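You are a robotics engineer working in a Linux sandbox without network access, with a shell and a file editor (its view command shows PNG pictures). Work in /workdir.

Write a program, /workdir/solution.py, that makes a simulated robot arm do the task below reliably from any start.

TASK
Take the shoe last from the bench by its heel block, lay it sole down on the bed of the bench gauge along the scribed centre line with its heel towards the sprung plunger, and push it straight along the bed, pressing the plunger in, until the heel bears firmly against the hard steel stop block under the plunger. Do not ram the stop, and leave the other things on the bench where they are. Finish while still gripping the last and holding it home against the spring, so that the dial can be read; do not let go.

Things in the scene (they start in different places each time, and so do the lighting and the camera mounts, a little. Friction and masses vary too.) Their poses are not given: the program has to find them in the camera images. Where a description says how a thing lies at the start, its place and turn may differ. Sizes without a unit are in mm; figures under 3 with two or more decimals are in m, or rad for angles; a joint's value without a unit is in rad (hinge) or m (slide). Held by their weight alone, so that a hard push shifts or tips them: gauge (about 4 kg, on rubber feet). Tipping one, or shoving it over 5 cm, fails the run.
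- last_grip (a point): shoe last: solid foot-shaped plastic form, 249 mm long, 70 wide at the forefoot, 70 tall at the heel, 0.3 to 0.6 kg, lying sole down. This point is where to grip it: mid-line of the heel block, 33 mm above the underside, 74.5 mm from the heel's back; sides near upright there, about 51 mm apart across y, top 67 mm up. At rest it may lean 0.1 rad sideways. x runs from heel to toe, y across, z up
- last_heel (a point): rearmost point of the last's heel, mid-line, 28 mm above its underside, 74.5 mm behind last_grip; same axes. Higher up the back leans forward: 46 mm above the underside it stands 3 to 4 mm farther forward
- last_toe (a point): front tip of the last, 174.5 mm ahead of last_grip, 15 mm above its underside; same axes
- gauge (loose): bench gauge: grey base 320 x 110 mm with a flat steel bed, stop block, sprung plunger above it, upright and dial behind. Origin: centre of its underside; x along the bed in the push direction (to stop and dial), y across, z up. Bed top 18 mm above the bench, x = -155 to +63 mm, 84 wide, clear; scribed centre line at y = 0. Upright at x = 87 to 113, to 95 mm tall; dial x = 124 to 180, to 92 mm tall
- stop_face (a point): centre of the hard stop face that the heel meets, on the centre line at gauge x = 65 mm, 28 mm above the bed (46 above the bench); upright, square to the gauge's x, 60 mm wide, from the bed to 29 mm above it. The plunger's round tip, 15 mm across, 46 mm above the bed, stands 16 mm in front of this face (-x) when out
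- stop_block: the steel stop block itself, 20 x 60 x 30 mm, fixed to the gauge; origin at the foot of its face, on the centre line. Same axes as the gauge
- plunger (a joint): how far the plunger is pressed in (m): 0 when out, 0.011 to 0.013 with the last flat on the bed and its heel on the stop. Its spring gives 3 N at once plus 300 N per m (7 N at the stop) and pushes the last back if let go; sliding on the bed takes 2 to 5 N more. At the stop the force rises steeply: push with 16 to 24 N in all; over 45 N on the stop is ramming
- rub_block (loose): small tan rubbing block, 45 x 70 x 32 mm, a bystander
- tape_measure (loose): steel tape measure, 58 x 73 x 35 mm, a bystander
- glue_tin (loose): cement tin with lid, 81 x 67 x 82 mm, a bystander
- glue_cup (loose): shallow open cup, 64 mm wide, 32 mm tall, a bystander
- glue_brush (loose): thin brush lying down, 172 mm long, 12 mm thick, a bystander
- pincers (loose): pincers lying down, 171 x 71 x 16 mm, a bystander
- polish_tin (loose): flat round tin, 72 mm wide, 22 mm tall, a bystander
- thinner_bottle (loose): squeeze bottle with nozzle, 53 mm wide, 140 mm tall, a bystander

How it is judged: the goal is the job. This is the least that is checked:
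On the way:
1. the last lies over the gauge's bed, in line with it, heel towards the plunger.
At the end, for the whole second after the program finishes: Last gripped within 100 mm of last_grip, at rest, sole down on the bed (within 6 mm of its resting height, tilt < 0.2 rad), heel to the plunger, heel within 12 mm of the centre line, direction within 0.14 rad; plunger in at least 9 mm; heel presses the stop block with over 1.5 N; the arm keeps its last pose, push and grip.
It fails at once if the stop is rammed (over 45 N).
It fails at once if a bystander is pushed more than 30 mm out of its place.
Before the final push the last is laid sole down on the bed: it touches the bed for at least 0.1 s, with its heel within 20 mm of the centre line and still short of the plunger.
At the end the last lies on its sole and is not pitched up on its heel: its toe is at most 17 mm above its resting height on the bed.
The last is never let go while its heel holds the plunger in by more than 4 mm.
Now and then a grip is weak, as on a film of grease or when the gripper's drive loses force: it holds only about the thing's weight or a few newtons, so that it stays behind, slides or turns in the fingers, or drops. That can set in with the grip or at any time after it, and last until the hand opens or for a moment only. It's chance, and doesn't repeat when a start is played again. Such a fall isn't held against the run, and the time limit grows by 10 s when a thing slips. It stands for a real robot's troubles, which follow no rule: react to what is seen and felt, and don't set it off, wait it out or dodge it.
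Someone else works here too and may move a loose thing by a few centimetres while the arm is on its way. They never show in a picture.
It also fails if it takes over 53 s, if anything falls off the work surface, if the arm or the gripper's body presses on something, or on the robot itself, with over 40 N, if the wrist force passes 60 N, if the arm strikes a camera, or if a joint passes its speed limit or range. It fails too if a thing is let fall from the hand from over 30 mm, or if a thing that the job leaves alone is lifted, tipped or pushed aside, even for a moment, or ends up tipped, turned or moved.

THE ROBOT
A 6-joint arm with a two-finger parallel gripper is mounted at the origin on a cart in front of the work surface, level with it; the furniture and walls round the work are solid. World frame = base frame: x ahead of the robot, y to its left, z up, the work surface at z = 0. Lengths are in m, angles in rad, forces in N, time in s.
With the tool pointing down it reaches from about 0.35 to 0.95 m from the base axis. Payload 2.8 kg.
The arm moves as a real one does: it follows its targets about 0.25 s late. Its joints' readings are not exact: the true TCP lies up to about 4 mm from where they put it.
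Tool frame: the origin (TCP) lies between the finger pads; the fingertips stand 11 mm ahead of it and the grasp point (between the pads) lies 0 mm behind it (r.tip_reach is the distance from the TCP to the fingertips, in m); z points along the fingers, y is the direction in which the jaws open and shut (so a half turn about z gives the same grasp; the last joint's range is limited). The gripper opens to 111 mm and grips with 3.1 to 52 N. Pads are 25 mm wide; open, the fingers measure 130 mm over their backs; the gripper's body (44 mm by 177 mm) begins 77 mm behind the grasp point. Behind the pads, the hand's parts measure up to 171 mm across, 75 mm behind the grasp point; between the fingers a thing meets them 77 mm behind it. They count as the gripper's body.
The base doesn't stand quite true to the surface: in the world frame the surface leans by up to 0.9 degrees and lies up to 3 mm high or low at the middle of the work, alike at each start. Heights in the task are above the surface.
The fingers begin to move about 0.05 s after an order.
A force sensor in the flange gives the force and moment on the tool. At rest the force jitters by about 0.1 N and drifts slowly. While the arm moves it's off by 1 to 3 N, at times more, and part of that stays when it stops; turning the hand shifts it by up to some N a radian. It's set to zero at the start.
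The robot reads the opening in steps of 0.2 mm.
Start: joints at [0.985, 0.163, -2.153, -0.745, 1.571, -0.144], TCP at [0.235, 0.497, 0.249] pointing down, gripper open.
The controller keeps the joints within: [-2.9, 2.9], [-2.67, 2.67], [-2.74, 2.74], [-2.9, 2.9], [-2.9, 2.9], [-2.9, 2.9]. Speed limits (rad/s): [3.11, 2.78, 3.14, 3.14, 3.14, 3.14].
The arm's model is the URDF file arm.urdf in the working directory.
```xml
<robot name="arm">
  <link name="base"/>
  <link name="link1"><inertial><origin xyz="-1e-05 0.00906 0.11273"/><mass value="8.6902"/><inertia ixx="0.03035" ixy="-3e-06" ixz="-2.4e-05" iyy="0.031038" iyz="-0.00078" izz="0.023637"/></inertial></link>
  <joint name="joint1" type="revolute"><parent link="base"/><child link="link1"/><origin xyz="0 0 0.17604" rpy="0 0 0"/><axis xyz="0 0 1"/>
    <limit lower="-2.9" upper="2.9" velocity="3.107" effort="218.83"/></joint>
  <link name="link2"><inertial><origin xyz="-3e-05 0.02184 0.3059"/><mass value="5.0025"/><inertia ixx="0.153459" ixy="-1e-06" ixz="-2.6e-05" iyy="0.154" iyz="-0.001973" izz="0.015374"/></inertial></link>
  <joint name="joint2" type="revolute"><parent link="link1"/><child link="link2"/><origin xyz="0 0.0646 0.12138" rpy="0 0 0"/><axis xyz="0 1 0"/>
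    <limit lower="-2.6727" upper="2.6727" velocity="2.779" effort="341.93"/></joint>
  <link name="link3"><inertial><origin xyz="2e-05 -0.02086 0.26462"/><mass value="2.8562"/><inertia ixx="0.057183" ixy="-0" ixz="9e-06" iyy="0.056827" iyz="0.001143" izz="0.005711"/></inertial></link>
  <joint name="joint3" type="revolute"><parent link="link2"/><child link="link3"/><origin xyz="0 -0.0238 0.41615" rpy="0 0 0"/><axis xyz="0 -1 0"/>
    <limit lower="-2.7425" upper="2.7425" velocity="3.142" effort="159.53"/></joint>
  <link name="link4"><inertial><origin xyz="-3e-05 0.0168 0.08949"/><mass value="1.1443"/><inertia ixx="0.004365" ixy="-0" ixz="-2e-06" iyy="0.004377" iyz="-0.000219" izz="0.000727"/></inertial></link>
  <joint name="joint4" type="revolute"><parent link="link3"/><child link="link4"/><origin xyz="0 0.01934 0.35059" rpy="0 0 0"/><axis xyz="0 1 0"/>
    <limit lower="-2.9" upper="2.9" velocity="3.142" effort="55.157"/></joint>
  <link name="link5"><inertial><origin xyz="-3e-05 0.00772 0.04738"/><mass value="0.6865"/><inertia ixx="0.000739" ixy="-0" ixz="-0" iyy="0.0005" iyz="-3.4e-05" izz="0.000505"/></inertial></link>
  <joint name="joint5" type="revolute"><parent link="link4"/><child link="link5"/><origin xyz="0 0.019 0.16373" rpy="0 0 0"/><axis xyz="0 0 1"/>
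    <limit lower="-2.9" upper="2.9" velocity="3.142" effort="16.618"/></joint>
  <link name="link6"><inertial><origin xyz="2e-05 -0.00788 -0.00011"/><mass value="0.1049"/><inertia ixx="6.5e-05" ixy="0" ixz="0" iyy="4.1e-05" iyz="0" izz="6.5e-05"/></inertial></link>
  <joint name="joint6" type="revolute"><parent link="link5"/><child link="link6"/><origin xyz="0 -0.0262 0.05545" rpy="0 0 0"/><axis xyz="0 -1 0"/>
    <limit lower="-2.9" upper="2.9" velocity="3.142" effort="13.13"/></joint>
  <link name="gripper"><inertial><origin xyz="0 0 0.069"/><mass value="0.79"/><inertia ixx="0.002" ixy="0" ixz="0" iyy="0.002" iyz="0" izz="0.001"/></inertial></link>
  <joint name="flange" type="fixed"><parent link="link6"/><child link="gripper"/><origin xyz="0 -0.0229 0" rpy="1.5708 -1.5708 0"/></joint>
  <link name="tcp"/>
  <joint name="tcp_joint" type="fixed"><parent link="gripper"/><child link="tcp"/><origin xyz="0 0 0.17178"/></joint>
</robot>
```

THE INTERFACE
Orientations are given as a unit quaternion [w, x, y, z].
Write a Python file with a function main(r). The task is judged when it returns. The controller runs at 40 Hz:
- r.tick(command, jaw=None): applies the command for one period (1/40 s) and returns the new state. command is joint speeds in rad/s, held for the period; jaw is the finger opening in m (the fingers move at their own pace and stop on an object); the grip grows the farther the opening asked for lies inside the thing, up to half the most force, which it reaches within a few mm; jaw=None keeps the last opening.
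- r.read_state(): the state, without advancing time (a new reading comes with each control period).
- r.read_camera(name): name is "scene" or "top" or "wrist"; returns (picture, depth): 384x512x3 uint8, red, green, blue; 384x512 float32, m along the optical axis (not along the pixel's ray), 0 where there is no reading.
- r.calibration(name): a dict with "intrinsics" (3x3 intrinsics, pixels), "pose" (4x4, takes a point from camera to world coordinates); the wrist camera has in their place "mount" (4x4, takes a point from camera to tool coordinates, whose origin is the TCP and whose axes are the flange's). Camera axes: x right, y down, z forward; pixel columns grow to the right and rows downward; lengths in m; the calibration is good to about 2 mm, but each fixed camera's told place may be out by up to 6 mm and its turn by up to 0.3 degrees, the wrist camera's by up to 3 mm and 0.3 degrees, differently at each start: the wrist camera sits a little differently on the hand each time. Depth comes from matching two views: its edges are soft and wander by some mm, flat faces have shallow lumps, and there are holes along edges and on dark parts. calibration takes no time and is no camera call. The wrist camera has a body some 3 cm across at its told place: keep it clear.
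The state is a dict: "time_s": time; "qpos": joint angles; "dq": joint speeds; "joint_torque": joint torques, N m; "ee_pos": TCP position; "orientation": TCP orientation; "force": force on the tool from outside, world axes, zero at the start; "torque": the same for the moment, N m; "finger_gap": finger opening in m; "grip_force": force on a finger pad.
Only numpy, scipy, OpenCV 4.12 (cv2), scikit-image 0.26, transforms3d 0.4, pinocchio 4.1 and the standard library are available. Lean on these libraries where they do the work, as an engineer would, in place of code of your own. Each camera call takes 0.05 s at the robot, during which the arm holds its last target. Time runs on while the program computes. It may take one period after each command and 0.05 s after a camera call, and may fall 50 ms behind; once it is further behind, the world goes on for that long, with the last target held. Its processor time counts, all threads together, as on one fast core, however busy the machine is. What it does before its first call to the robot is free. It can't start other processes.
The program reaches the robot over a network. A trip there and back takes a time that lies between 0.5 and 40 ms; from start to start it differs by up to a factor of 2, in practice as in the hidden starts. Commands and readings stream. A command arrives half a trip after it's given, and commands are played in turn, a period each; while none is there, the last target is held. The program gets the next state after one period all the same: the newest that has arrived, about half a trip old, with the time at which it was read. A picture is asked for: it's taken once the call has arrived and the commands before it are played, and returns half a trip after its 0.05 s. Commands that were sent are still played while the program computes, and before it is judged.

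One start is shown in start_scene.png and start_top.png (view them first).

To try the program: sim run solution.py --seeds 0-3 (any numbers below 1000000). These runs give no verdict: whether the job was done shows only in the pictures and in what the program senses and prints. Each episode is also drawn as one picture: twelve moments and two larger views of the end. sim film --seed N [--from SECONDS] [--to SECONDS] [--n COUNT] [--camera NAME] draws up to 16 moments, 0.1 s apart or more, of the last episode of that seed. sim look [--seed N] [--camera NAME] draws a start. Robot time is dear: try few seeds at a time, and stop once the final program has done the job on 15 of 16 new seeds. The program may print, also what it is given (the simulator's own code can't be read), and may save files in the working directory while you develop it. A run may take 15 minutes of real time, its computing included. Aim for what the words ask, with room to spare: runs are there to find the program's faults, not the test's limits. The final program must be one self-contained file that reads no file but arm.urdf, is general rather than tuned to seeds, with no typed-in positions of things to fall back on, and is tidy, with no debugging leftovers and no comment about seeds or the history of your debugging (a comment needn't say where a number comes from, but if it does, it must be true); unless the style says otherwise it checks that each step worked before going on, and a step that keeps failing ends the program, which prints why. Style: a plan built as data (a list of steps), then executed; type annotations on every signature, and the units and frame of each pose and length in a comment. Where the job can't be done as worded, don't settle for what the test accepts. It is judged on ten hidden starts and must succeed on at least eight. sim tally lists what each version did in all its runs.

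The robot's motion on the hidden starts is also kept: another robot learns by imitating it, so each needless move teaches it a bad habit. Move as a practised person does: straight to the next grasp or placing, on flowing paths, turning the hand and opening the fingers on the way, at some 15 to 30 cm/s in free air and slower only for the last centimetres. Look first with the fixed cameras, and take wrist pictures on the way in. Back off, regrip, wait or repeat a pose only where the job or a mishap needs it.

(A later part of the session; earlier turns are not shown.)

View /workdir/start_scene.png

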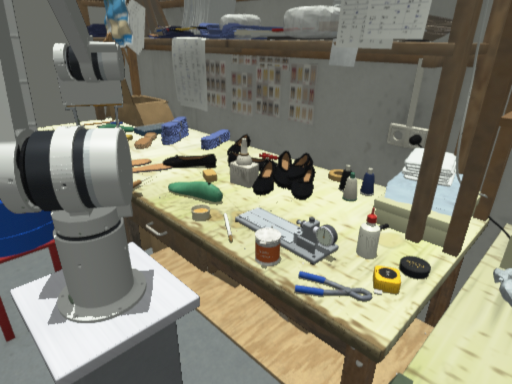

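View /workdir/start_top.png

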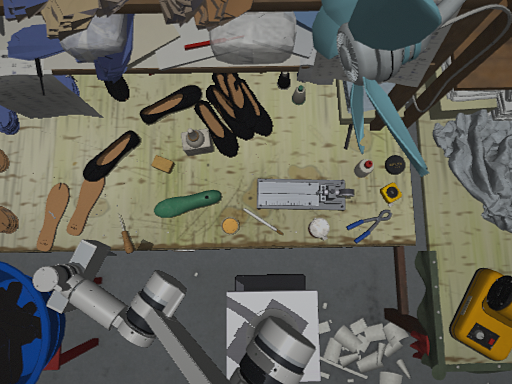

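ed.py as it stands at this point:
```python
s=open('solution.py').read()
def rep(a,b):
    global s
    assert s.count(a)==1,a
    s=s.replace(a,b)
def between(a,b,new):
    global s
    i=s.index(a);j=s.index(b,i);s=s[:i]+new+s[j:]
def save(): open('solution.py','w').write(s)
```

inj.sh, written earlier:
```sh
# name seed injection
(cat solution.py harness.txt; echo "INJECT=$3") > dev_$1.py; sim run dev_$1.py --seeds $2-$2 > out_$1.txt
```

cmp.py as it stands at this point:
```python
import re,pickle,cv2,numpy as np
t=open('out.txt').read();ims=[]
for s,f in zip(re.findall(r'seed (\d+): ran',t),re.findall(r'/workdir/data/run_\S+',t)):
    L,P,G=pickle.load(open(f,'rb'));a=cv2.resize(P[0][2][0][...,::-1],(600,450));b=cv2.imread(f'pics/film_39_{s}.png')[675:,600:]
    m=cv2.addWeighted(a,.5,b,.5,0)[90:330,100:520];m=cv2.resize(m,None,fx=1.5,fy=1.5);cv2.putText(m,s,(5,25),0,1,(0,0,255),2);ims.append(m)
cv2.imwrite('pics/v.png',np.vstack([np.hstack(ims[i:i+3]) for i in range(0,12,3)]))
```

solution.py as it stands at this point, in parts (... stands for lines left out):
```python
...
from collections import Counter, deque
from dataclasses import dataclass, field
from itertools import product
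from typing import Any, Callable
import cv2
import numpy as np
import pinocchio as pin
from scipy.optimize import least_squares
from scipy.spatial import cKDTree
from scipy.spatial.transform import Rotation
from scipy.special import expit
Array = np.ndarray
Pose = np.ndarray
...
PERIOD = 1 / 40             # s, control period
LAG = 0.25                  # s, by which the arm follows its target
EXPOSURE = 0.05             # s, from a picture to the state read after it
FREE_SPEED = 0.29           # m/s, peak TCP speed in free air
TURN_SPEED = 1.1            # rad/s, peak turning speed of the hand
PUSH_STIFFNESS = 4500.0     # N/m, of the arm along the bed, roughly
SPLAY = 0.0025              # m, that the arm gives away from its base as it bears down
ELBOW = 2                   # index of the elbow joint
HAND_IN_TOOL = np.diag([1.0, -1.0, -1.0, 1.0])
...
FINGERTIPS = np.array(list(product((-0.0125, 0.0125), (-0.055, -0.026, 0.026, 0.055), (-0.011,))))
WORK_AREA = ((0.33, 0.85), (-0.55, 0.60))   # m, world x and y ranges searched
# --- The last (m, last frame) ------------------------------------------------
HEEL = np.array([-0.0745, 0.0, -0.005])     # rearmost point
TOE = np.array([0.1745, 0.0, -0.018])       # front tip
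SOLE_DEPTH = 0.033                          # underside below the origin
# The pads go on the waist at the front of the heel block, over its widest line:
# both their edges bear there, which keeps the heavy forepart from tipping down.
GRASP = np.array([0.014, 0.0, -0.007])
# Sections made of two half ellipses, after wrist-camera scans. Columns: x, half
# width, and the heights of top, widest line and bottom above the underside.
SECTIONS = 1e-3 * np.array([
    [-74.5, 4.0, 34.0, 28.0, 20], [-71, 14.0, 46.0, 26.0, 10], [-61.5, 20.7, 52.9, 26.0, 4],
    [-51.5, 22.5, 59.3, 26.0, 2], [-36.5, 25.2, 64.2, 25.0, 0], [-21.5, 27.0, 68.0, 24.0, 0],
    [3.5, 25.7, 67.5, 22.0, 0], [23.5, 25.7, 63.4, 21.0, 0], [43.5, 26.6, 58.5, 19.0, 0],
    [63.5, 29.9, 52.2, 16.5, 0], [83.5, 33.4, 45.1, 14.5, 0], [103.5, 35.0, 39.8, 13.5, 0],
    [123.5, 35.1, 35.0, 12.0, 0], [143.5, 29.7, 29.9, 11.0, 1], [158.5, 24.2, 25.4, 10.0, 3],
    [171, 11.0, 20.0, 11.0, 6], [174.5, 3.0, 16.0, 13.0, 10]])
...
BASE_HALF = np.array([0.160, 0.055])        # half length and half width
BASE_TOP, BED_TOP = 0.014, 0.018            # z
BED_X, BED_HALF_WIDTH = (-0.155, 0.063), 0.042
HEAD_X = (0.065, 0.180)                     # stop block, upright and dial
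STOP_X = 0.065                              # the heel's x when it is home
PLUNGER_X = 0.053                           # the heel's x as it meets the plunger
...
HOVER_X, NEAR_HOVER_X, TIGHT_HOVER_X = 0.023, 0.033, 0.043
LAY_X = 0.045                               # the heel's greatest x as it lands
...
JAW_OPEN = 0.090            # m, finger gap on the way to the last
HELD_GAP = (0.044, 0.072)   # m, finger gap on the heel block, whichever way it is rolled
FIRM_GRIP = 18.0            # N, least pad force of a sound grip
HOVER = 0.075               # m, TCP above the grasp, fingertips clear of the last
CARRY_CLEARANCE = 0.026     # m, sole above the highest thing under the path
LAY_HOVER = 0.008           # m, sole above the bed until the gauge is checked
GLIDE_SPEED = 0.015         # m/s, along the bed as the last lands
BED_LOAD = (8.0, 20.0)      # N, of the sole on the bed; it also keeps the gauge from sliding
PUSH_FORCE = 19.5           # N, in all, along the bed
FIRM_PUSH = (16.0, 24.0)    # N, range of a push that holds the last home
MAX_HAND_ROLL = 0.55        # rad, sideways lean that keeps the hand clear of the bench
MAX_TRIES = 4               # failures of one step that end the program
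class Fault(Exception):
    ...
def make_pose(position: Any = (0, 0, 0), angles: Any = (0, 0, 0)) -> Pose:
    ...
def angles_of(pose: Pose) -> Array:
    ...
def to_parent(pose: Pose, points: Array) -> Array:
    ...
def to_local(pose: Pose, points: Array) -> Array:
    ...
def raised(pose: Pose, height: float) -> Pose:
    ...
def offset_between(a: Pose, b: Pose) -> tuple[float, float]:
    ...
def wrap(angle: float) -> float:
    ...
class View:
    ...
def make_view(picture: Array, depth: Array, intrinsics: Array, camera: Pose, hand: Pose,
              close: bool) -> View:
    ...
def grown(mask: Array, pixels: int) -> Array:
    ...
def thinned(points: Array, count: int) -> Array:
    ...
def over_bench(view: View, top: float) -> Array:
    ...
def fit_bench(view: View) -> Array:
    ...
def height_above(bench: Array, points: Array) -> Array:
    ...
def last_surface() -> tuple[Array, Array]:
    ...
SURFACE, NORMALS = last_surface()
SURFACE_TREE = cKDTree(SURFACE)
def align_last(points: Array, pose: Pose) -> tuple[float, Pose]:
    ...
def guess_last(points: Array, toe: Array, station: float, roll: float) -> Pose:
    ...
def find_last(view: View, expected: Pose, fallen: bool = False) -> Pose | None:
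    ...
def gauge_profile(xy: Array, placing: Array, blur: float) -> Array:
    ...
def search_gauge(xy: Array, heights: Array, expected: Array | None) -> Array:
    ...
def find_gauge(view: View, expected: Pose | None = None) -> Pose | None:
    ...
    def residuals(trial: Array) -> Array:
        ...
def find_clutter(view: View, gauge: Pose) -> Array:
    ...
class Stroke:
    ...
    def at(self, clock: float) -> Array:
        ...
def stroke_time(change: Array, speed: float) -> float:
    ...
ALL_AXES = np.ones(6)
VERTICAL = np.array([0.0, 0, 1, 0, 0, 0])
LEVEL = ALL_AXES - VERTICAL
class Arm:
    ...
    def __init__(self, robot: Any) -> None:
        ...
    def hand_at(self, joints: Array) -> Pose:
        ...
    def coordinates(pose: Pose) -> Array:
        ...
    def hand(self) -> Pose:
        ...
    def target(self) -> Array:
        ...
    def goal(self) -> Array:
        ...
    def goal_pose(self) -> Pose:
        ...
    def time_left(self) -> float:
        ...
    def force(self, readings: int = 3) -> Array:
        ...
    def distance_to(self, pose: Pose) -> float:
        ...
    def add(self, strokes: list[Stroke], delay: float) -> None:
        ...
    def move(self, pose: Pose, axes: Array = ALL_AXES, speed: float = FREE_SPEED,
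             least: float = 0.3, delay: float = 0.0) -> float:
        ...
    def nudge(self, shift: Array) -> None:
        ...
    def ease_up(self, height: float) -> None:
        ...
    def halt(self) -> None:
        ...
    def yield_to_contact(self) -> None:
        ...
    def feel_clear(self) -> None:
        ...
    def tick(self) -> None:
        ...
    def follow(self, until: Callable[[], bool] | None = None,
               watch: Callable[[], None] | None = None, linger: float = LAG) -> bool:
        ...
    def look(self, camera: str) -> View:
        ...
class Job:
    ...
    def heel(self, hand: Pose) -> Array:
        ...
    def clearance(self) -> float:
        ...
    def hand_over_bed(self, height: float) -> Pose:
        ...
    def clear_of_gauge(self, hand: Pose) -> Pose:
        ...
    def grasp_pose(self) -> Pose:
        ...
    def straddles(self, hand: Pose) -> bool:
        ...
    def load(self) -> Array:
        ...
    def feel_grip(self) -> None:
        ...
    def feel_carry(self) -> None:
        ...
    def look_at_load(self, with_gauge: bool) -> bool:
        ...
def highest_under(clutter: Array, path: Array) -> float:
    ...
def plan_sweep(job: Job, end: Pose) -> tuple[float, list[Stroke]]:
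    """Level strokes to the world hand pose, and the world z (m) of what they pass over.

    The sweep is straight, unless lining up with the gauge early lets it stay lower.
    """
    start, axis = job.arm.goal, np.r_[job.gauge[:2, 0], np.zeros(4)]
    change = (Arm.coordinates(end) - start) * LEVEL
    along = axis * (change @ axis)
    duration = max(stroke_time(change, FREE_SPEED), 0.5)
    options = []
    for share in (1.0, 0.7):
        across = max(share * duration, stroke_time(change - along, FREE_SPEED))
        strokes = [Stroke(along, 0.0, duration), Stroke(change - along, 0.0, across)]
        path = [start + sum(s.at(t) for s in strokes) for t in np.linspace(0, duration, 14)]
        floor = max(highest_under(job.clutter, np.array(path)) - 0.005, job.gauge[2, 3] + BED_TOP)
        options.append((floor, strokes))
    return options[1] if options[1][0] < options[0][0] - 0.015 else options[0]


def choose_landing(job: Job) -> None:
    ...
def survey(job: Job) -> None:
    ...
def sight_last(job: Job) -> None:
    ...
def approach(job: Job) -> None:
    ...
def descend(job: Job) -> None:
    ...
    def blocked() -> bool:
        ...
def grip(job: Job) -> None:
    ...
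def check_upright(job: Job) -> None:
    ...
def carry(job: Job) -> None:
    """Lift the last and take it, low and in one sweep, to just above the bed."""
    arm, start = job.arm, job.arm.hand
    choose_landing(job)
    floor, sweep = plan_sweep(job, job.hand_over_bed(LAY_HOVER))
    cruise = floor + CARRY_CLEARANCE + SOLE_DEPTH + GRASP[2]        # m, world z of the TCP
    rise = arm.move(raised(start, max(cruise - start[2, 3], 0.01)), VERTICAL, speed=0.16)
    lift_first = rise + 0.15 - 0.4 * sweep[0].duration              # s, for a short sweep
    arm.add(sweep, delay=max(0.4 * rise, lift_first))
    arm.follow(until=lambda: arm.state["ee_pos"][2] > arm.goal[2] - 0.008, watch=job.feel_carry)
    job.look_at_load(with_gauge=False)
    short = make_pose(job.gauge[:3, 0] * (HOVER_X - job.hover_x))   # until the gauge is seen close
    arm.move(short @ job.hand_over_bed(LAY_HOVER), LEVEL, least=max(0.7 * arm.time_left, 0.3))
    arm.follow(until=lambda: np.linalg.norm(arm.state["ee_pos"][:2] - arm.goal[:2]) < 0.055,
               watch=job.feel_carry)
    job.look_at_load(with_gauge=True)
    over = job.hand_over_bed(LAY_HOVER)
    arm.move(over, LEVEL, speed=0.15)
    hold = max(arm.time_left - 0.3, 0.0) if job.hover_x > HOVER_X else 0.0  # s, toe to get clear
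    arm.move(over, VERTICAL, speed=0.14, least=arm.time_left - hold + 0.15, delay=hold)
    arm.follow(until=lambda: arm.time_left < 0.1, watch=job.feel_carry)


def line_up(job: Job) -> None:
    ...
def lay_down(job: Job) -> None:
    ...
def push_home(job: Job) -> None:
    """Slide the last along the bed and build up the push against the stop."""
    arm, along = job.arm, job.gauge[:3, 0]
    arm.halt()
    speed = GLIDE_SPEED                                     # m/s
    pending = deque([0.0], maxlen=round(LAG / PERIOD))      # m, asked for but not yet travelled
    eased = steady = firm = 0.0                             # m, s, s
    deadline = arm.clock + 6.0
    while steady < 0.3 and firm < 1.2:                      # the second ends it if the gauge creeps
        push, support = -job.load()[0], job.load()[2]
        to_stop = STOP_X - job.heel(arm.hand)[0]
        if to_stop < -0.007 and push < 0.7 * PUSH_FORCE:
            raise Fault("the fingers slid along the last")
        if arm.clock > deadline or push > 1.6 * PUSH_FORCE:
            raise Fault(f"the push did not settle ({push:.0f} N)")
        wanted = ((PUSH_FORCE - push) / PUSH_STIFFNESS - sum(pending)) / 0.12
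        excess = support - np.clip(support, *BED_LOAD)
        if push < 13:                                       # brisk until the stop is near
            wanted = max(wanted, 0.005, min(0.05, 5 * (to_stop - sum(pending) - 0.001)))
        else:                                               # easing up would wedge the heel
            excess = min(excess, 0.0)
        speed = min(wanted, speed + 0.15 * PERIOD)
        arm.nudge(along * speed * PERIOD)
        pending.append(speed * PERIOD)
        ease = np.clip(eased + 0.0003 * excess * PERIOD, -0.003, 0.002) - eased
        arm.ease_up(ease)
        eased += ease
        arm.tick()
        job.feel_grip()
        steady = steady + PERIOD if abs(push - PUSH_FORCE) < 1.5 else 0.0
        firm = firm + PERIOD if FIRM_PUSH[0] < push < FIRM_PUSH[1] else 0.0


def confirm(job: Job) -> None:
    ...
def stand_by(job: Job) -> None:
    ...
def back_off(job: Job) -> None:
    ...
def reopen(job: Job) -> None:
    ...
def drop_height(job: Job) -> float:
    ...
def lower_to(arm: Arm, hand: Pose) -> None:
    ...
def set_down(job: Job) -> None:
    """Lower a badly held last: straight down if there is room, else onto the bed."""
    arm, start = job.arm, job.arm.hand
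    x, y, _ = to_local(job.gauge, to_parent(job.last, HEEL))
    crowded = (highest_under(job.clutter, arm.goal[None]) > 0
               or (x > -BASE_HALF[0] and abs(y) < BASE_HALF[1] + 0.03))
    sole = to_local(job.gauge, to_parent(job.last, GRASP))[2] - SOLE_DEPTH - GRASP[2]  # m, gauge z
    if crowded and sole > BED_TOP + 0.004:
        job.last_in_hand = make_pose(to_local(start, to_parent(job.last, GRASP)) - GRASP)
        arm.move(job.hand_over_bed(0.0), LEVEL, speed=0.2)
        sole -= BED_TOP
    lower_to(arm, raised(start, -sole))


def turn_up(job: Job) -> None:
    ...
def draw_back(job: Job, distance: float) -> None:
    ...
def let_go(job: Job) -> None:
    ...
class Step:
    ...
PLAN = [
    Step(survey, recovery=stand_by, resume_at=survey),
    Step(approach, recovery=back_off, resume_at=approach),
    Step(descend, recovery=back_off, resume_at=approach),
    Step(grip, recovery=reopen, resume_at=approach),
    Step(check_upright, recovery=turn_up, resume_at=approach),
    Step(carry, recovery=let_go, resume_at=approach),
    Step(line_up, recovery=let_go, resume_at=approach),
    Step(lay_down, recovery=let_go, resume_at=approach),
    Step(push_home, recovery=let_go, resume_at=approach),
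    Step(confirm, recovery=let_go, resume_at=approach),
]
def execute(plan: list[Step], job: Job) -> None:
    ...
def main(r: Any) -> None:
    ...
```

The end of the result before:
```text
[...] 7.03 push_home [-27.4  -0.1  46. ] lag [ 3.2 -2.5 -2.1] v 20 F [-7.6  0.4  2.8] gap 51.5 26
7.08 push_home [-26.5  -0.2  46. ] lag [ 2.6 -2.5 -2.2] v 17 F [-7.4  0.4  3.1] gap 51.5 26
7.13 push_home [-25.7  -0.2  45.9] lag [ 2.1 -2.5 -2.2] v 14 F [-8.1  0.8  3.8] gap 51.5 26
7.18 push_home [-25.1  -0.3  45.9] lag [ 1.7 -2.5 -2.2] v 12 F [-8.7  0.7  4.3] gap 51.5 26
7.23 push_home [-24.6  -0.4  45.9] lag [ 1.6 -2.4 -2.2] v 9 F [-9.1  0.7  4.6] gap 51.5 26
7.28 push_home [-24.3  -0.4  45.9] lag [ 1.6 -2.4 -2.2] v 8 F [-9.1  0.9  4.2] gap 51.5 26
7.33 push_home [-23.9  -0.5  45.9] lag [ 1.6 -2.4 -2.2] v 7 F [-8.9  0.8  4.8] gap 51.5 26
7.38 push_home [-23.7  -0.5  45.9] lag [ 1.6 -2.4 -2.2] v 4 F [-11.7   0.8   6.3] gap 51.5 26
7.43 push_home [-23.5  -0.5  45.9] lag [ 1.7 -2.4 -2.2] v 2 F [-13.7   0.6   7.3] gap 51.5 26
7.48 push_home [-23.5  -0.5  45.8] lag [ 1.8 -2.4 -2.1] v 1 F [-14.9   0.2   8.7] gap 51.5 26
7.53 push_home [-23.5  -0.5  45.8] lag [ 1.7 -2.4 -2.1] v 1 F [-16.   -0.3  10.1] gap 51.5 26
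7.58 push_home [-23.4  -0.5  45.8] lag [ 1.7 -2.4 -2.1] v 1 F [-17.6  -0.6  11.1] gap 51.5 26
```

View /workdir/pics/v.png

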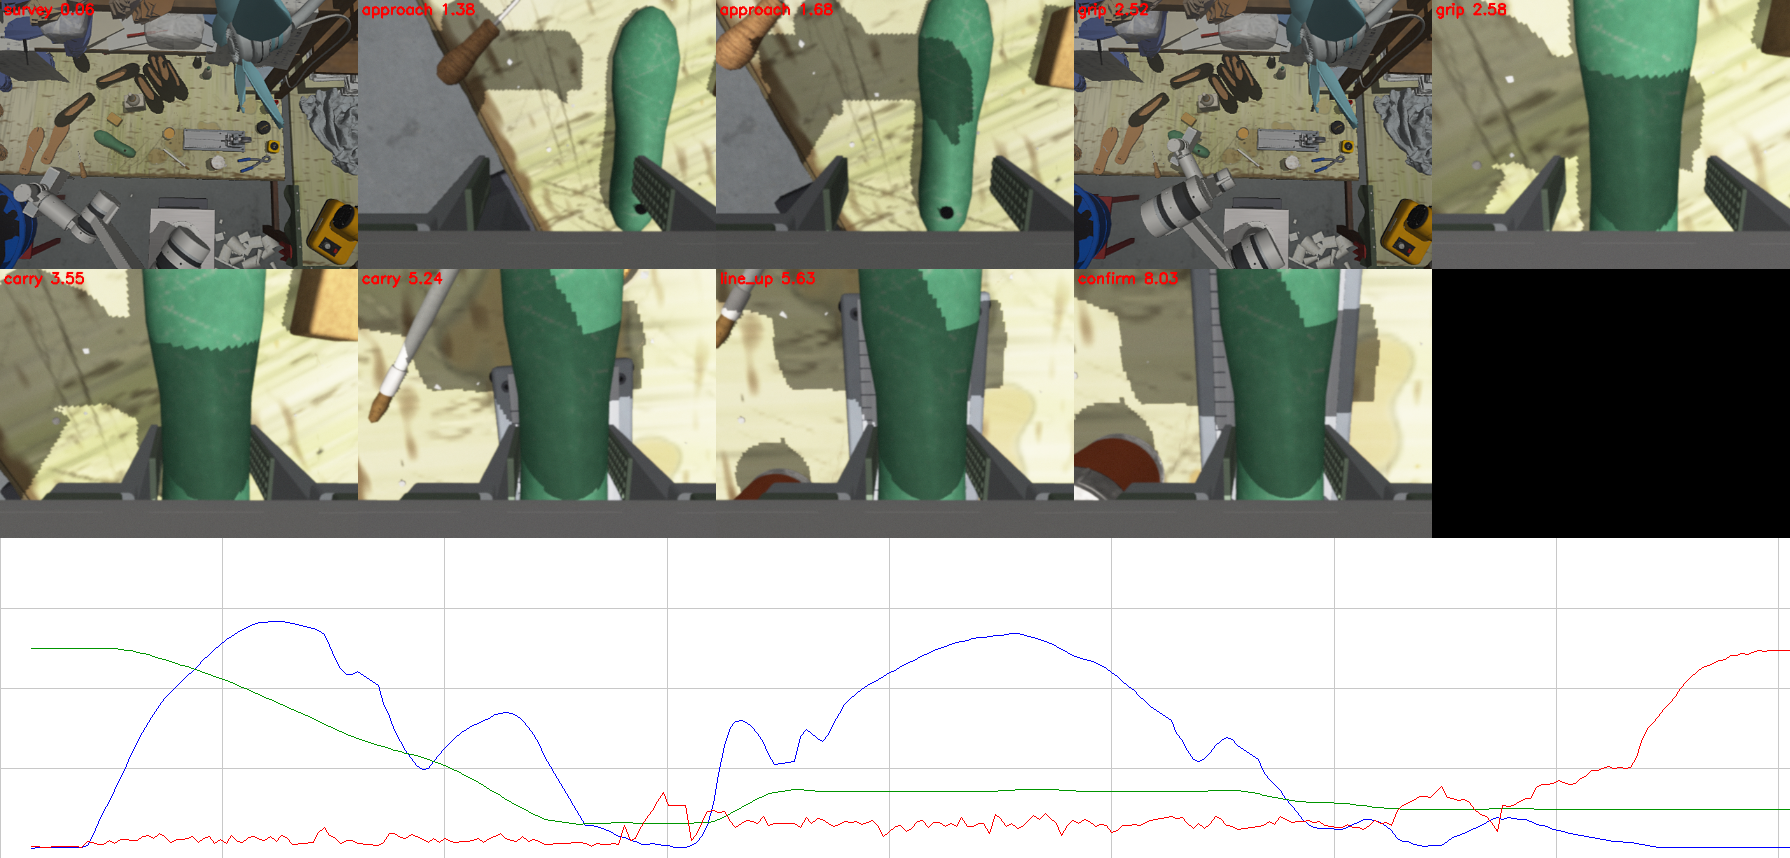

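```bash
cd /workdir && python - <<'E'
from ed import *
rep('''        floor = max(highest_under(job.clutter, np.array(path)) - 0.005, job.gauge[2, 3] + BED_TOP)
        options.append((floor, strokes))
''','''        floor = highest_under(job.clutter, np.array(path)) + 0.005      # thin rims read low
        options.append((max(floor, job.gauge[2, 3] + BED_TOP), strokes))
''')
rep('''# Sections made of two half ellipses, after wrist-camera scans. Columns: x, half
# width, and the heights of top, widest line and bottom above the underside.
''','''# Sections made of two half ellipses: the upper after wrist-camera scans, the lower
# estimated. Columns: x, half width, and the heights of top, widest line and bottom
# above the underside.
''')
rep("    while steady < 0.3 and firm < 1.2:                      # the second ends it if the gauge creeps","    while steady < 0.3 and firm < 1.2:                      # a creeping gauge never gets steady")
save()
E
awk 'length>100{print FILENAME":"FNR}' solution.py; python - <<'E'
import ast,re
s=open('/workdir/solution.py').read();t=ast.parse(s)
for n in ast.walk(t):
    if isinstance(n,ast.FunctionDef):
        if n.returns is None or any(a.annotation is None and a.arg!='self' for a in n.args.args):print('ann',n.name)
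        if len(re.findall(r'\b'+n.name+r'\b',s))<2:print('unused',n.name)
for c in set(re.findall(r'\b[A-Z][A-Z_]{2,}\b',s)):
    if len(re.findall(r'\b'+c+r'\b',s))<2:print('once',c)
E
bash inj.sh a 32 "mk('push_home',1.0,depth=2.5)" & bash inj.sh b 33 "mk('carry',0)" & bash inj.sh c 23 "drop('carry',1.5,.25)" & wait; for k in a b c; do grep -v "^       \|^      [0-9]" out_$k.txt | cut -c1-200; done; sim tally | tail -4
```

```text
unused main
unused __init__
once ICP
once BORDER_CONSTANT
once LOCAL_WORLD_ALIGNED
seed 32: ran (14.82 s, 0.05 s of it while the program computed)
  peaks (forces smoothed over 0.04 s; joint_speed as a share of its limit): {'wrist_N': 23.35, 'joint_speed': 0.32}
  printed:
    7.7 s, push_home failed: the fingers slid along the last
    The last is home: push 19.4 N, heel -0.8 mm from the stop and +0.3 mm off the line, skew -0.00, roll -0.01, pitch -0.01 rad
    /workdir/data/run_1799227946.013.pkl [26.0, 26.0, 26.0, 26.1, 26.1, 14.0, 2.1, 1.5, 0.0, 0.0, 0.1, 1.5, 5.3, 6.4, 4.0]
seed 32 drawn, picture: /workdir/pics/film_52_32.png
1 run
seed 33: ran (17.33 s, 0.13 s of it while the program computed)
  peaks (forces smoothed over 0.04 s; joint_speed as a share of its limit): {'wrist_N': 22.08, 'joint_speed': 0.56}; upsets: ['shoe_last was moved 18 mm at 1.4 s']
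  printed:
    3.9 s, carry failed: the last sits 17 mm and 0.27 rad off in the hand
    6.0 s, check_upright failed: the last lies rolled over, -0.2 rad in the hand
    The last is home: push 19.6 N, heel +0.4 mm from the stop and +1.9 mm off the line, skew +0.01, roll -0.02, pitch -0.01 rad
    /workdir/data/run_1799227952.848.pkl [26.0, 26.0, 26.0, 5.0, 1.5, 1.7, 0.0, 0.0]
seed 33 drawn, picture: /workdir/pics/film_53_33.png
1 run
seed 23: ran (12.84 s, 0.05 s of it while the program computed)
  peaks (forces smoothed over 0.04 s; joint_speed as a share of its limit): {'wrist_N': 21.59, 'joint_speed': 0.25}; upsets: ['shoe_last was moved 27 mm at 1.0 s']
  printed:
    4.6 s, carry failed: the grip lost its force
    The last is home: push 19.2 N, heel -2.0 mm from the stop and -1.2 mm off the line, skew -0.00, roll -0.03, pitch -0.01 rad
    /workdir/data/run_1799227931.063.pkl []
seed 23 drawn, picture: /workdir/pics/film_54_23.png
1 run
version 26, dev_c.py: 1 runs, on seeds 23; peak wrist force 22 N, highest fall 39 mm, largest shift of a thing to be left alone 0 mm
version 27, dev_a.py: 1 runs, on seeds 32; peak wrist force 23 N, highest fall 0 mm, largest shift of a thing to be left alone 0 mm
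version 28, dev_b.py: 1 runs, on seeds 33; peak wrist force 22 N, highest fall 7 mm, largest shift of a thing to be left alone 0 mm
The program as it stands hasn't run.
```

```bash
cd /workdir && cut -c1-170 out_b.txt | sed -n 8,45p; cut -c1-170 out_a.txt | sed -n 14,40p
```

```text
       2.90 grip GAUGE 553.4 -62.3 0.4 | -0.007 -0.001 -1.530
       2.98 grip last 481.1 258.2 34.5 | -0.097 -0.001 1.620   inhand -13.8 -1.6 4.0 | 0.026 -0.002 -0.016
       INJECT at 3.275
       3.93 carry last 493.2 247.7 59.9 | 0.085 0.155 1.615   inhand -11.9 -0.1 -9.7 | 0.222 0.156 0.001
    3.9 s, carry failed: the last sits 17 mm and 0.27 rad off in the hand
       4.24 let_go last 486.9 234.0 33.9 | -0.289 -0.024 1.718   inhand 17.0 14.0 -35.3 | -0.185 -0.036 0.090
       4.72 let_go last 498.0 238.0 35.4 | 0.058 0.013 1.719   inhand 23.9 1.5 -35.3 | 0.158 0.002 0.092
       4.90 let_go last 499.0 237.3 35.3 | 0.071 0.007 1.723   inhand 23.4 0.6 -35.5 | 0.170 -0.003 0.095
       5.67 grip GAUGE 553.0 -63.4 0.5 | -0.006 -0.000 -1.532
       5.75 grip last 493.1 237.2 34.7 | -0.134 0.002 1.728   inhand -7.3 5.1 4.1 | -0.196 -0.004 0.018
    6.0 s, check_upright failed: the last lies rolled over, -0.2 rad in the hand
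       10.26 turn_up last 555.6 -20.2 53.6 | -0.061 0.005 1.628   inhand -11.0 -11.8 -83.9 | -0.262 0.003 0.031
       10.33 turn_up last 554.6 -20.0 53.0 | -0.079 0.004 1.626   inhand -11.0 -12.6 -84.2 | -0.285 0.003 0.029
       10.52 turn_up last 553.4 -20.6 52.7 | -0.112 -0.003 1.622   inhand -11.6 -12.5 -84.8 | -0.321 -0.004 0.027
       10.88 approach last 554.6 -20.3 53.5 | -0.110 0.003 1.629   inhand -10.2 -11.8 -87.6 | -0.315 -0.000 0.031
       11.79 grip GAUGE 553.7 -64.3 0.4 | -0.008 -0.000 -1.539
       11.87 grip last 554.7 -18.9 52.2 | -0.110 0.004 1.634   inhand -11.1 4.0 0.7 | 0.004 -0.002 0.006
       12.72 carry last 557.2 -19.1 71.7 | -0.106 0.012 1.644   inhand -11.9 0.1 3.7 | 0.004 0.006 0.014
       12.82 carry last 551.7 -18.3 71.4 | -0.074 0.004 1.628   inhand -11.7 0.4 3.6 | 0.009 0.007 0.008
       12.82 carry GAUGE 550.9 -58.7 1.1 | -0.010 -0.001 -1.514
       13.18 line_up last 545.9 -12.8 70.1 | 0.002 -0.001 1.617   inhand -11.6 0.3 3.5 | 0.009 0.005 0.009
       13.18 line_up GAUGE 551.5 -58.8 1.2 | -0.009 -0.002 -1.515
       15.98 confirm last 552.8 -49.5 52.6 | -0.008 -0.003 1.644   inhand -12.1 -0.0 3.8 | -0.006 0.003 0.017
       15.98 confirm GAUGE 552.3 -58.8 1.7 | -0.007 -0.002 -1.511
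    The last is home: push 19.6 N, heel +0.4 mm from the stop and +1.9 mm off the line, skew +0.01, roll -0.02, pitch -0.01 rad
    /workdir/data/run_1799227952.848.pkl [26.0, 26.0, 26.0, 5.0, 1.5, 1.7, 0.0, 0.0]
seed 33 drawn, picture: /workdir/pics/film_53_33.png
1 run
       4.75 line_up GAUGE 541.9 47.4 4.0 | -0.007 -0.003 -1.485
       INJECT at 6.45
    7.7 s, push_home failed: the fingers slid along the last
       8.00 let_go last 535.9 69.2 53.7 | -0.148 -0.005 1.686   inhand 9.5 1.8 6.2 | -0.155 0.003 0.028
       8.48 let_go last 535.7 70.0 54.0 | -0.129 0.004 1.668   inhand 10.9 1.5 6.8 | -0.138 0.012 0.010
       8.66 let_go last 535.8 69.8 54.0 | -0.131 0.003 1.668   inhand 10.6 1.4 6.8 | -0.139 0.011 0.010
       9.26 grip GAUGE 545.3 54.4 0.3 | -0.004 0.005 -1.503
       9.33 grip last 535.1 70.5 53.5 | -0.128 -0.000 1.665   inhand -6.2 -1.6 10.3 | -0.022 -0.004 0.003
       10.23 carry last 534.6 72.4 77.2 | -0.123 -0.003 1.669   inhand -11.9 0.8 5.9 | 0.001 -0.003 0.001
       10.33 carry last 531.3 76.9 76.5 | -0.090 0.001 1.665   inhand -12.1 0.7 6.0 | -0.002 0.002 0.001
       10.33 carry GAUGE 541.4 47.4 3.1 | -0.009 -0.004 -1.487
       10.69 line_up last 533.4 95.9 77.8 | -0.027 0.002 1.667   inhand -12.2 0.4 6.1 | -0.016 0.003 0.009
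       10.69 line_up GAUGE 541.7 48.0 4.1 | -0.008 -0.004 -1.489
       13.47 confirm last 541.6 58.4 54.1 | -0.001 -0.003 1.648   inhand -11.5 0.6 6.0 | -0.001 0.001 0.002
       13.47 confirm GAUGE 541.6 47.9 3.6 | -0.006 -0.003 -1.491
    The last is home: push 19.4 N, heel -0.8 mm from the stop and +0.3 mm off the line, skew -0.00, roll -0.01, pitch -0.01 rad
    /workdir/data/run_1799227946.013.pkl [26.0, 26.0, 26.0, 26.1, 26.1, 14.0, 2.1, 1.5, 0.0, 0.0, 0.1, 1.5, 5.3, 6.4, 4.0]
seed 32 drawn, picture: /workdir/pics/film_52_32.png
1 run
```

```bash
cd /workdir && python - <<'E'
from ed import *
rep('''    arm, start = job.arm, job.arm.hand
    in_hand = np.linalg.inv(start) @ job.last
    roll = angles_of(in_hand)[0]
''','''    if abs(angles_of(job.last)[0]) < 0.2:   # it is on its sole, and the hand leans the wrong way
        reopen(job)
        return
    arm = job.arm
    in_hand = np.linalg.inv(arm.hand) @ job.last
    roll = angles_of(in_hand)[0]
''')
save()
E
sim run solution.py --seeds 100-107 > fin1.txt; grep -v "drawn\|printed:" fin1.txt | sed 's/(forces smoothed[^)]*)//' | cut -c1-200; sim tally | tail -2
```

```text
seed 100: ran (8.94 s)
  peaks : {'wrist_N': 20.94, 'joint_speed': 0.37}
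    The last is home: push 19.8 N, heel -1.5 mm from the stop and +1.8 mm off the line, skew +0.01, roll -0.01, pitch -0.01 rad
seed 101: ran (8.94 s, 0.05 s of it while the program computed)
  peaks : {'wrist_N': 20.5, 'joint_speed': 0.31}
    The last is home: push 19.7 N, heel +0.0 mm from the stop and +0.5 mm off the line, skew +0.00, roll +0.03, pitch -0.01 rad
seed 102: ran (9.15 s, 0.05 s of it while the program computed)
  peaks : {'wrist_N': 21.86, 'joint_speed': 0.3}; upsets: ['shoe_last was moved 26 mm at 1.2 s']
    The last is home: push 19.4 N, heel -0.5 mm from the stop and -0.1 mm off the line, skew +0.01, roll +0.02, pitch -0.00 rad
seed 103: ran (9.1 s, 0.06 s of it while the program computed)
  peaks : {'wrist_N': 28.06, 'joint_speed': 0.31}; upsets: ['shoe_last was moved 18 mm at 1.3 s']
    The last is home: push 20.0 N, heel -1.0 mm from the stop and +0.3 mm off the line, skew +0.01, roll +0.00, pitch -0.00 rad
seed 104: ran (9.19 s, 0.06 s of it while the program computed)
  peaks : {'wrist_N': 21.44, 'joint_speed': 0.24}
    The last is home: push 19.5 N, heel -0.4 mm from the stop and +1.0 mm off the line, skew -0.00, roll +0.01, pitch -0.01 rad
seed 105: ran (9.27 s)
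  peaks : {'wrist_N': 29.06, 'joint_speed': 0.3}; upsets: ['shoe_last was moved 29 mm at 1.4 s']
    The last is home: push 20.6 N, heel -2.4 mm from the stop and -0.9 mm off the line, skew +0.00, roll +0.05, pitch -0.01 rad
seed 106: ran (9.31 s)
  peaks : {'wrist_N': 23.43, 'joint_speed': 0.35}
    The last is home: push 19.8 N, heel -0.9 mm from the stop and -0.6 mm off the line, skew +0.00, roll +0.05, pitch -0.00 rad
seed 107: ran (9.57 s)
  peaks : {'wrist_N': 25.63, 'joint_speed': 0.39}
    The last is home: push 19.6 N, heel +0.4 mm from the stop and +1.8 mm off the line, skew +0.01, roll -0.01, pitch -0.00 rad
8 run
version 28, dev_b.py: 1 runs, on seeds 33; peak wrist force 22 N, highest fall 7 mm, largest shift of a thing to be left alone 0 mm
version 29, solution.py as it stands: 8 runs, on seeds 100-107; peak wrist force 29 N, highest fall 0 mm, largest shift of a thing to be left alone 0 mm
```

```bash
cd /workdir && sim run solution.py --seeds 108-115 > fin2.txt; grep -v "printed:" fin2.txt | sed 's/(forces smoothed[^)]*)//' | cut -c1-200; sim tally | tail -1; grep drawn fin1.txt
```

```text
seed 108: ran (9.22 s, 0.05 s of it while the program computed)
  peaks : {'wrist_N': 24.12, 'joint_speed': 0.37}; upsets: ['shoe_last was moved 27 mm at 1.2 s']
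    The last is home: push 19.5 N, heel -1.2 mm from the stop and -0.7 mm off the line, skew -0.00, roll +0.00, pitch -0.01 rad
seed 109: ran (9.64 s, 0.06 s of it while the program computed)
  peaks : {'wrist_N': 30.44, 'joint_speed': 0.28}
    The last is home: push 19.3 N, heel +0.2 mm from the stop and +2.2 mm off the line, skew +0.00, roll +0.02, pitch -0.01 rad
seed 110: ran (8.67 s, 0.05 s of it while the program computed)
  peaks : {'wrist_N': 24.32, 'joint_speed': 0.37}
    The last is home: push 20.1 N, heel -1.4 mm from the stop and +2.2 mm off the line, skew +0.01, roll -0.00, pitch -0.01 rad
seed 111: ran (9.18 s, 0.05 s of it while the program computed)
  peaks : {'wrist_N': 21.51, 'joint_speed': 0.35}
    The last is home: push 19.7 N, heel -0.4 mm from the stop and -1.5 mm off the line, skew -0.01, roll +0.01, pitch -0.00 rad
seed 112: ran (9.02 s)
  peaks : {'wrist_N': 22.26, 'joint_speed': 0.28}
    The last is home: push 19.6 N, heel -1.2 mm from the stop and -0.9 mm off the line, skew +0.00, roll +0.04, pitch -0.00 rad
seed 113: ran (9.02 s, 0.05 s of it while the program computed)
  peaks : {'wrist_N': 26.84, 'joint_speed': 0.3}
    The last is home: push 19.8 N, heel -0.7 mm from the stop and -2.0 mm off the line, skew +0.00, roll +0.04, pitch -0.01 rad
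seed 114: ran (9.12 s, 0.06 s of it while the program computed)
  peaks : {'wrist_N': 24.54, 'joint_speed': 0.29}
    The last is home: push 19.7 N, heel +0.3 mm from the stop and +0.1 mm off the line, skew +0.00, roll +0.01, pitch -0.01 rad
seed 115: ran (9.22 s)
  peaks : {'wrist_N': 26.0, 'joint_speed': 0.33}
    The last is home: push 19.8 N, heel -1.1 mm from the stop and -0.3 mm off the line, skew -0.00, roll -0.00, pitch -0.01 rad
seed 108 drawn, picture: /workdir/pics/film_70_108.png
seed 109 drawn, picture: /workdir/pics/film_70_109.png
seed 110 drawn, picture: /workdir/pics/film_70_110.png
seed 111 drawn, picture: /workdir/pics/film_70_111.png
seed 112 drawn, picture: /workdir/pics/film_70_112.png
seed 113 drawn, picture: /workdir/pics/film_70_113.png
seed 114 drawn, picture: /workdir/pics/film_70_114.png
seed 115 drawn, picture: /workdir/pics/film_70_115.png
8 run
version 29, solution.py as it stands: 16 runs, on seeds 100-115; peak wrist force 30 N, highest fall 0 mm, largest shift of a thing to be left alone 0 mm
seed 100 drawn, picture: /workdir/pics/film_62_100.png
seed 101 drawn, picture: /workdir/pics/film_62_101.png
seed 102 drawn, picture: /workdir/pics/film_62_102.png
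seed 103 drawn, picture: /workdir/pics/film_62_103.png
seed 104 drawn, picture: /workdir/pics/film_62_104.png
seed 105 drawn, picture: /workdir/pics/film_62_105.png
seed 106 drawn, picture: /workdir/pics/film_62_106.png
seed 107 drawn, picture: /workdir/pics/film_62_107.png
```

```bash
cd /workdir && python - <<'E'
import cv2,numpy as np,glob
fs=sorted(glob.glob('pics/film_62_*')+glob.glob('pics/film_70_*'));ims=[]
for f in fs:
    m=cv2.resize(cv2.imread(f)[675:,600:][140:290,220:420],None,fx=2.4,fy=2.4,interpolation=cv2.INTER_CUBIC);cv2.putText(m,f[-7:-4],(5,25),0,1,(0,0,255),2);ims.append(m)
cv2.imwrite('pics/v.png',np.vstack([np.hstack(ims[i:i+4]) for i in range(0,16,4)]))
E
grep -n -i "seed\|debug\|TODO" solution.py; awk 'length>100' solution.py
```

View /workdir/pics/v.png

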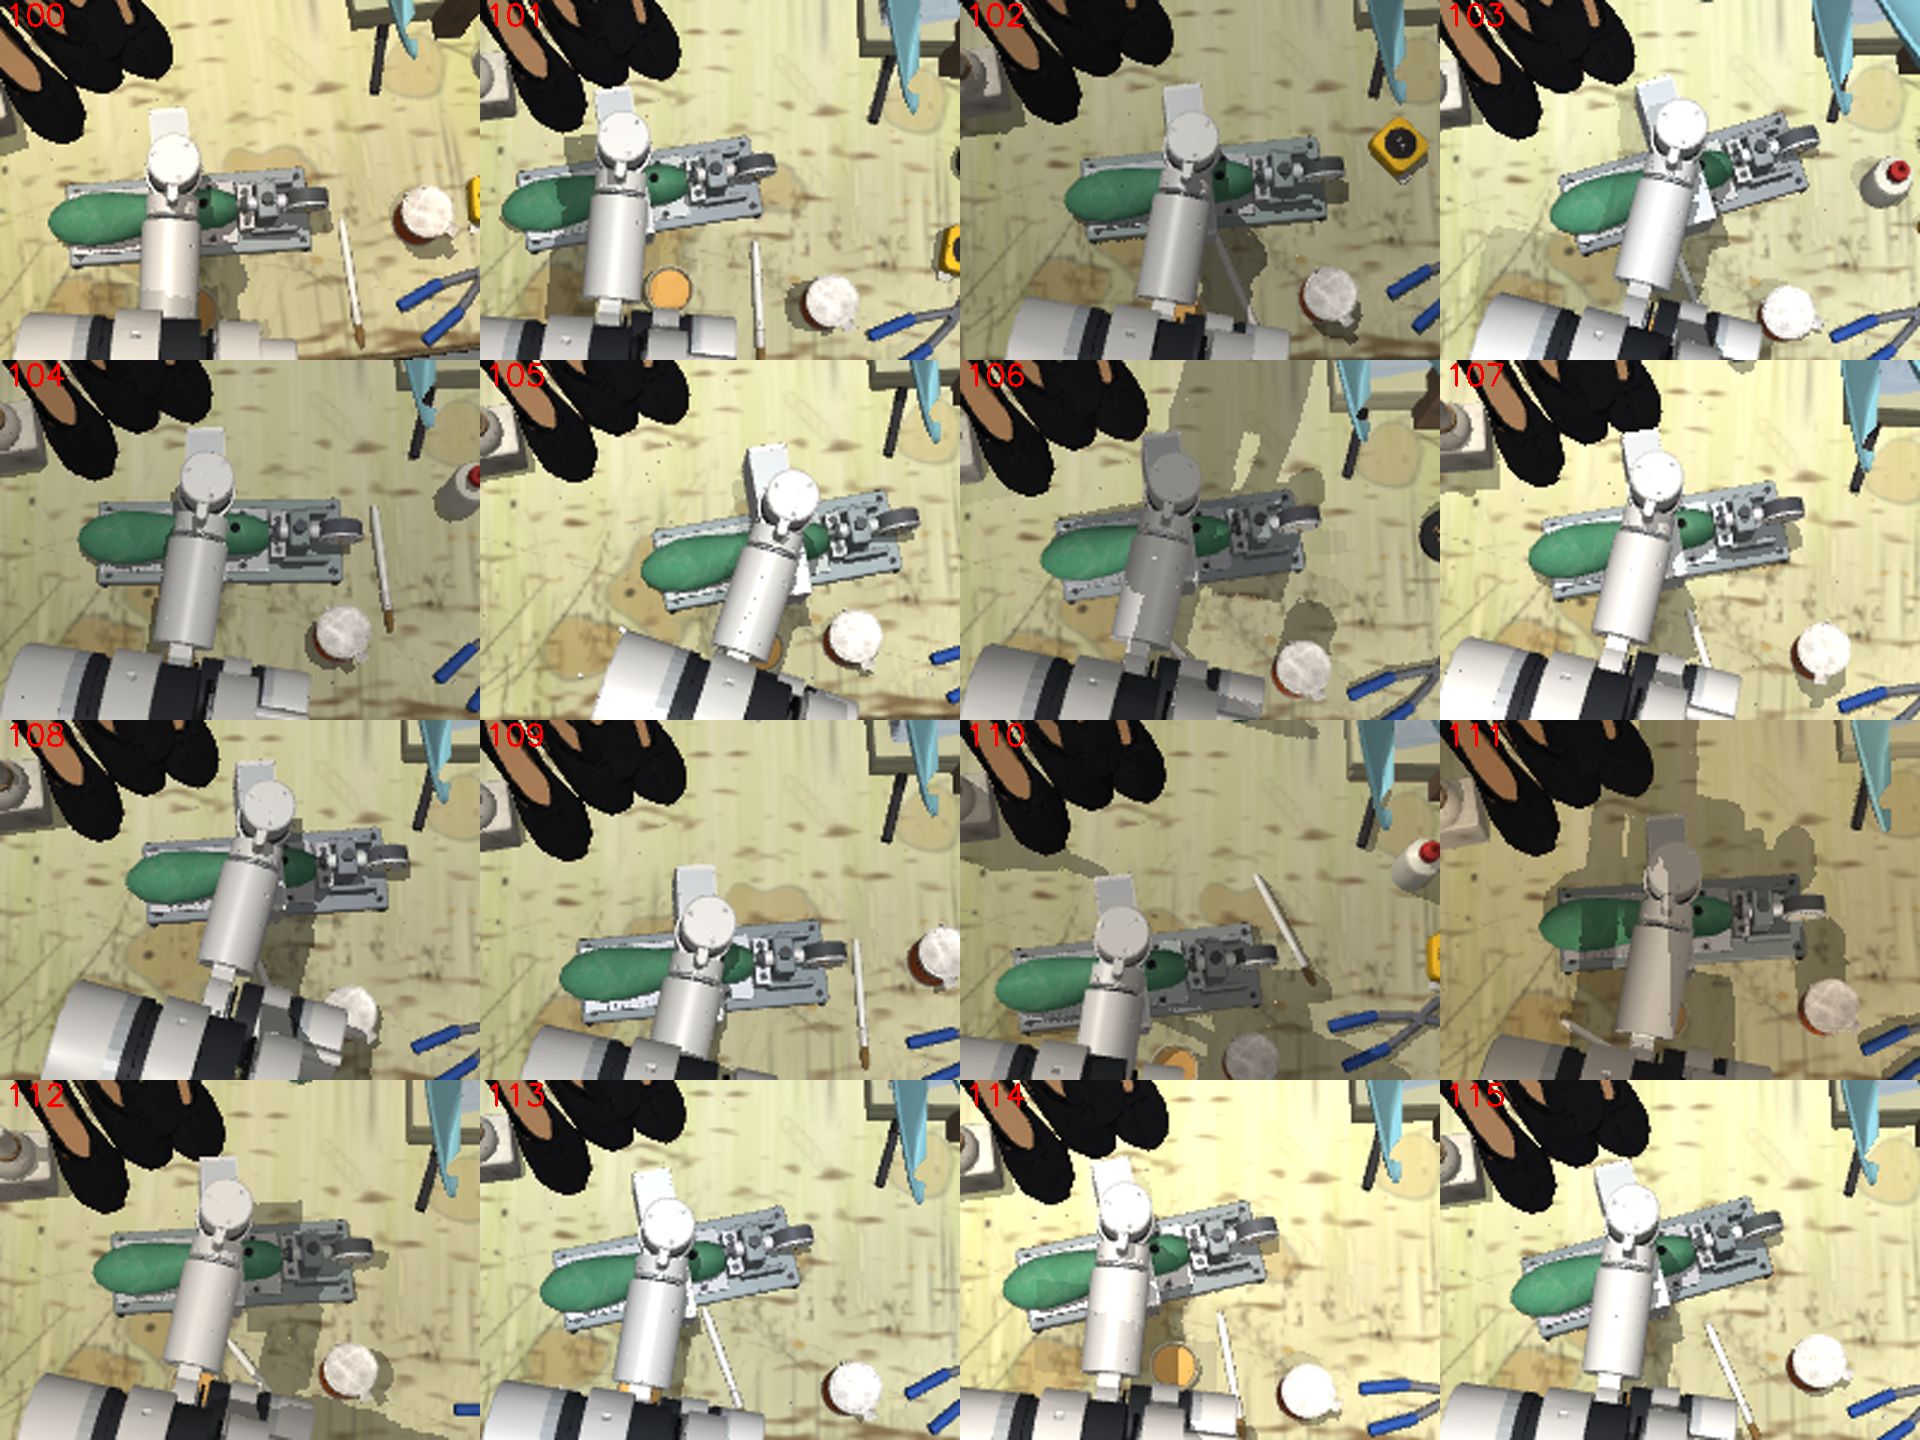

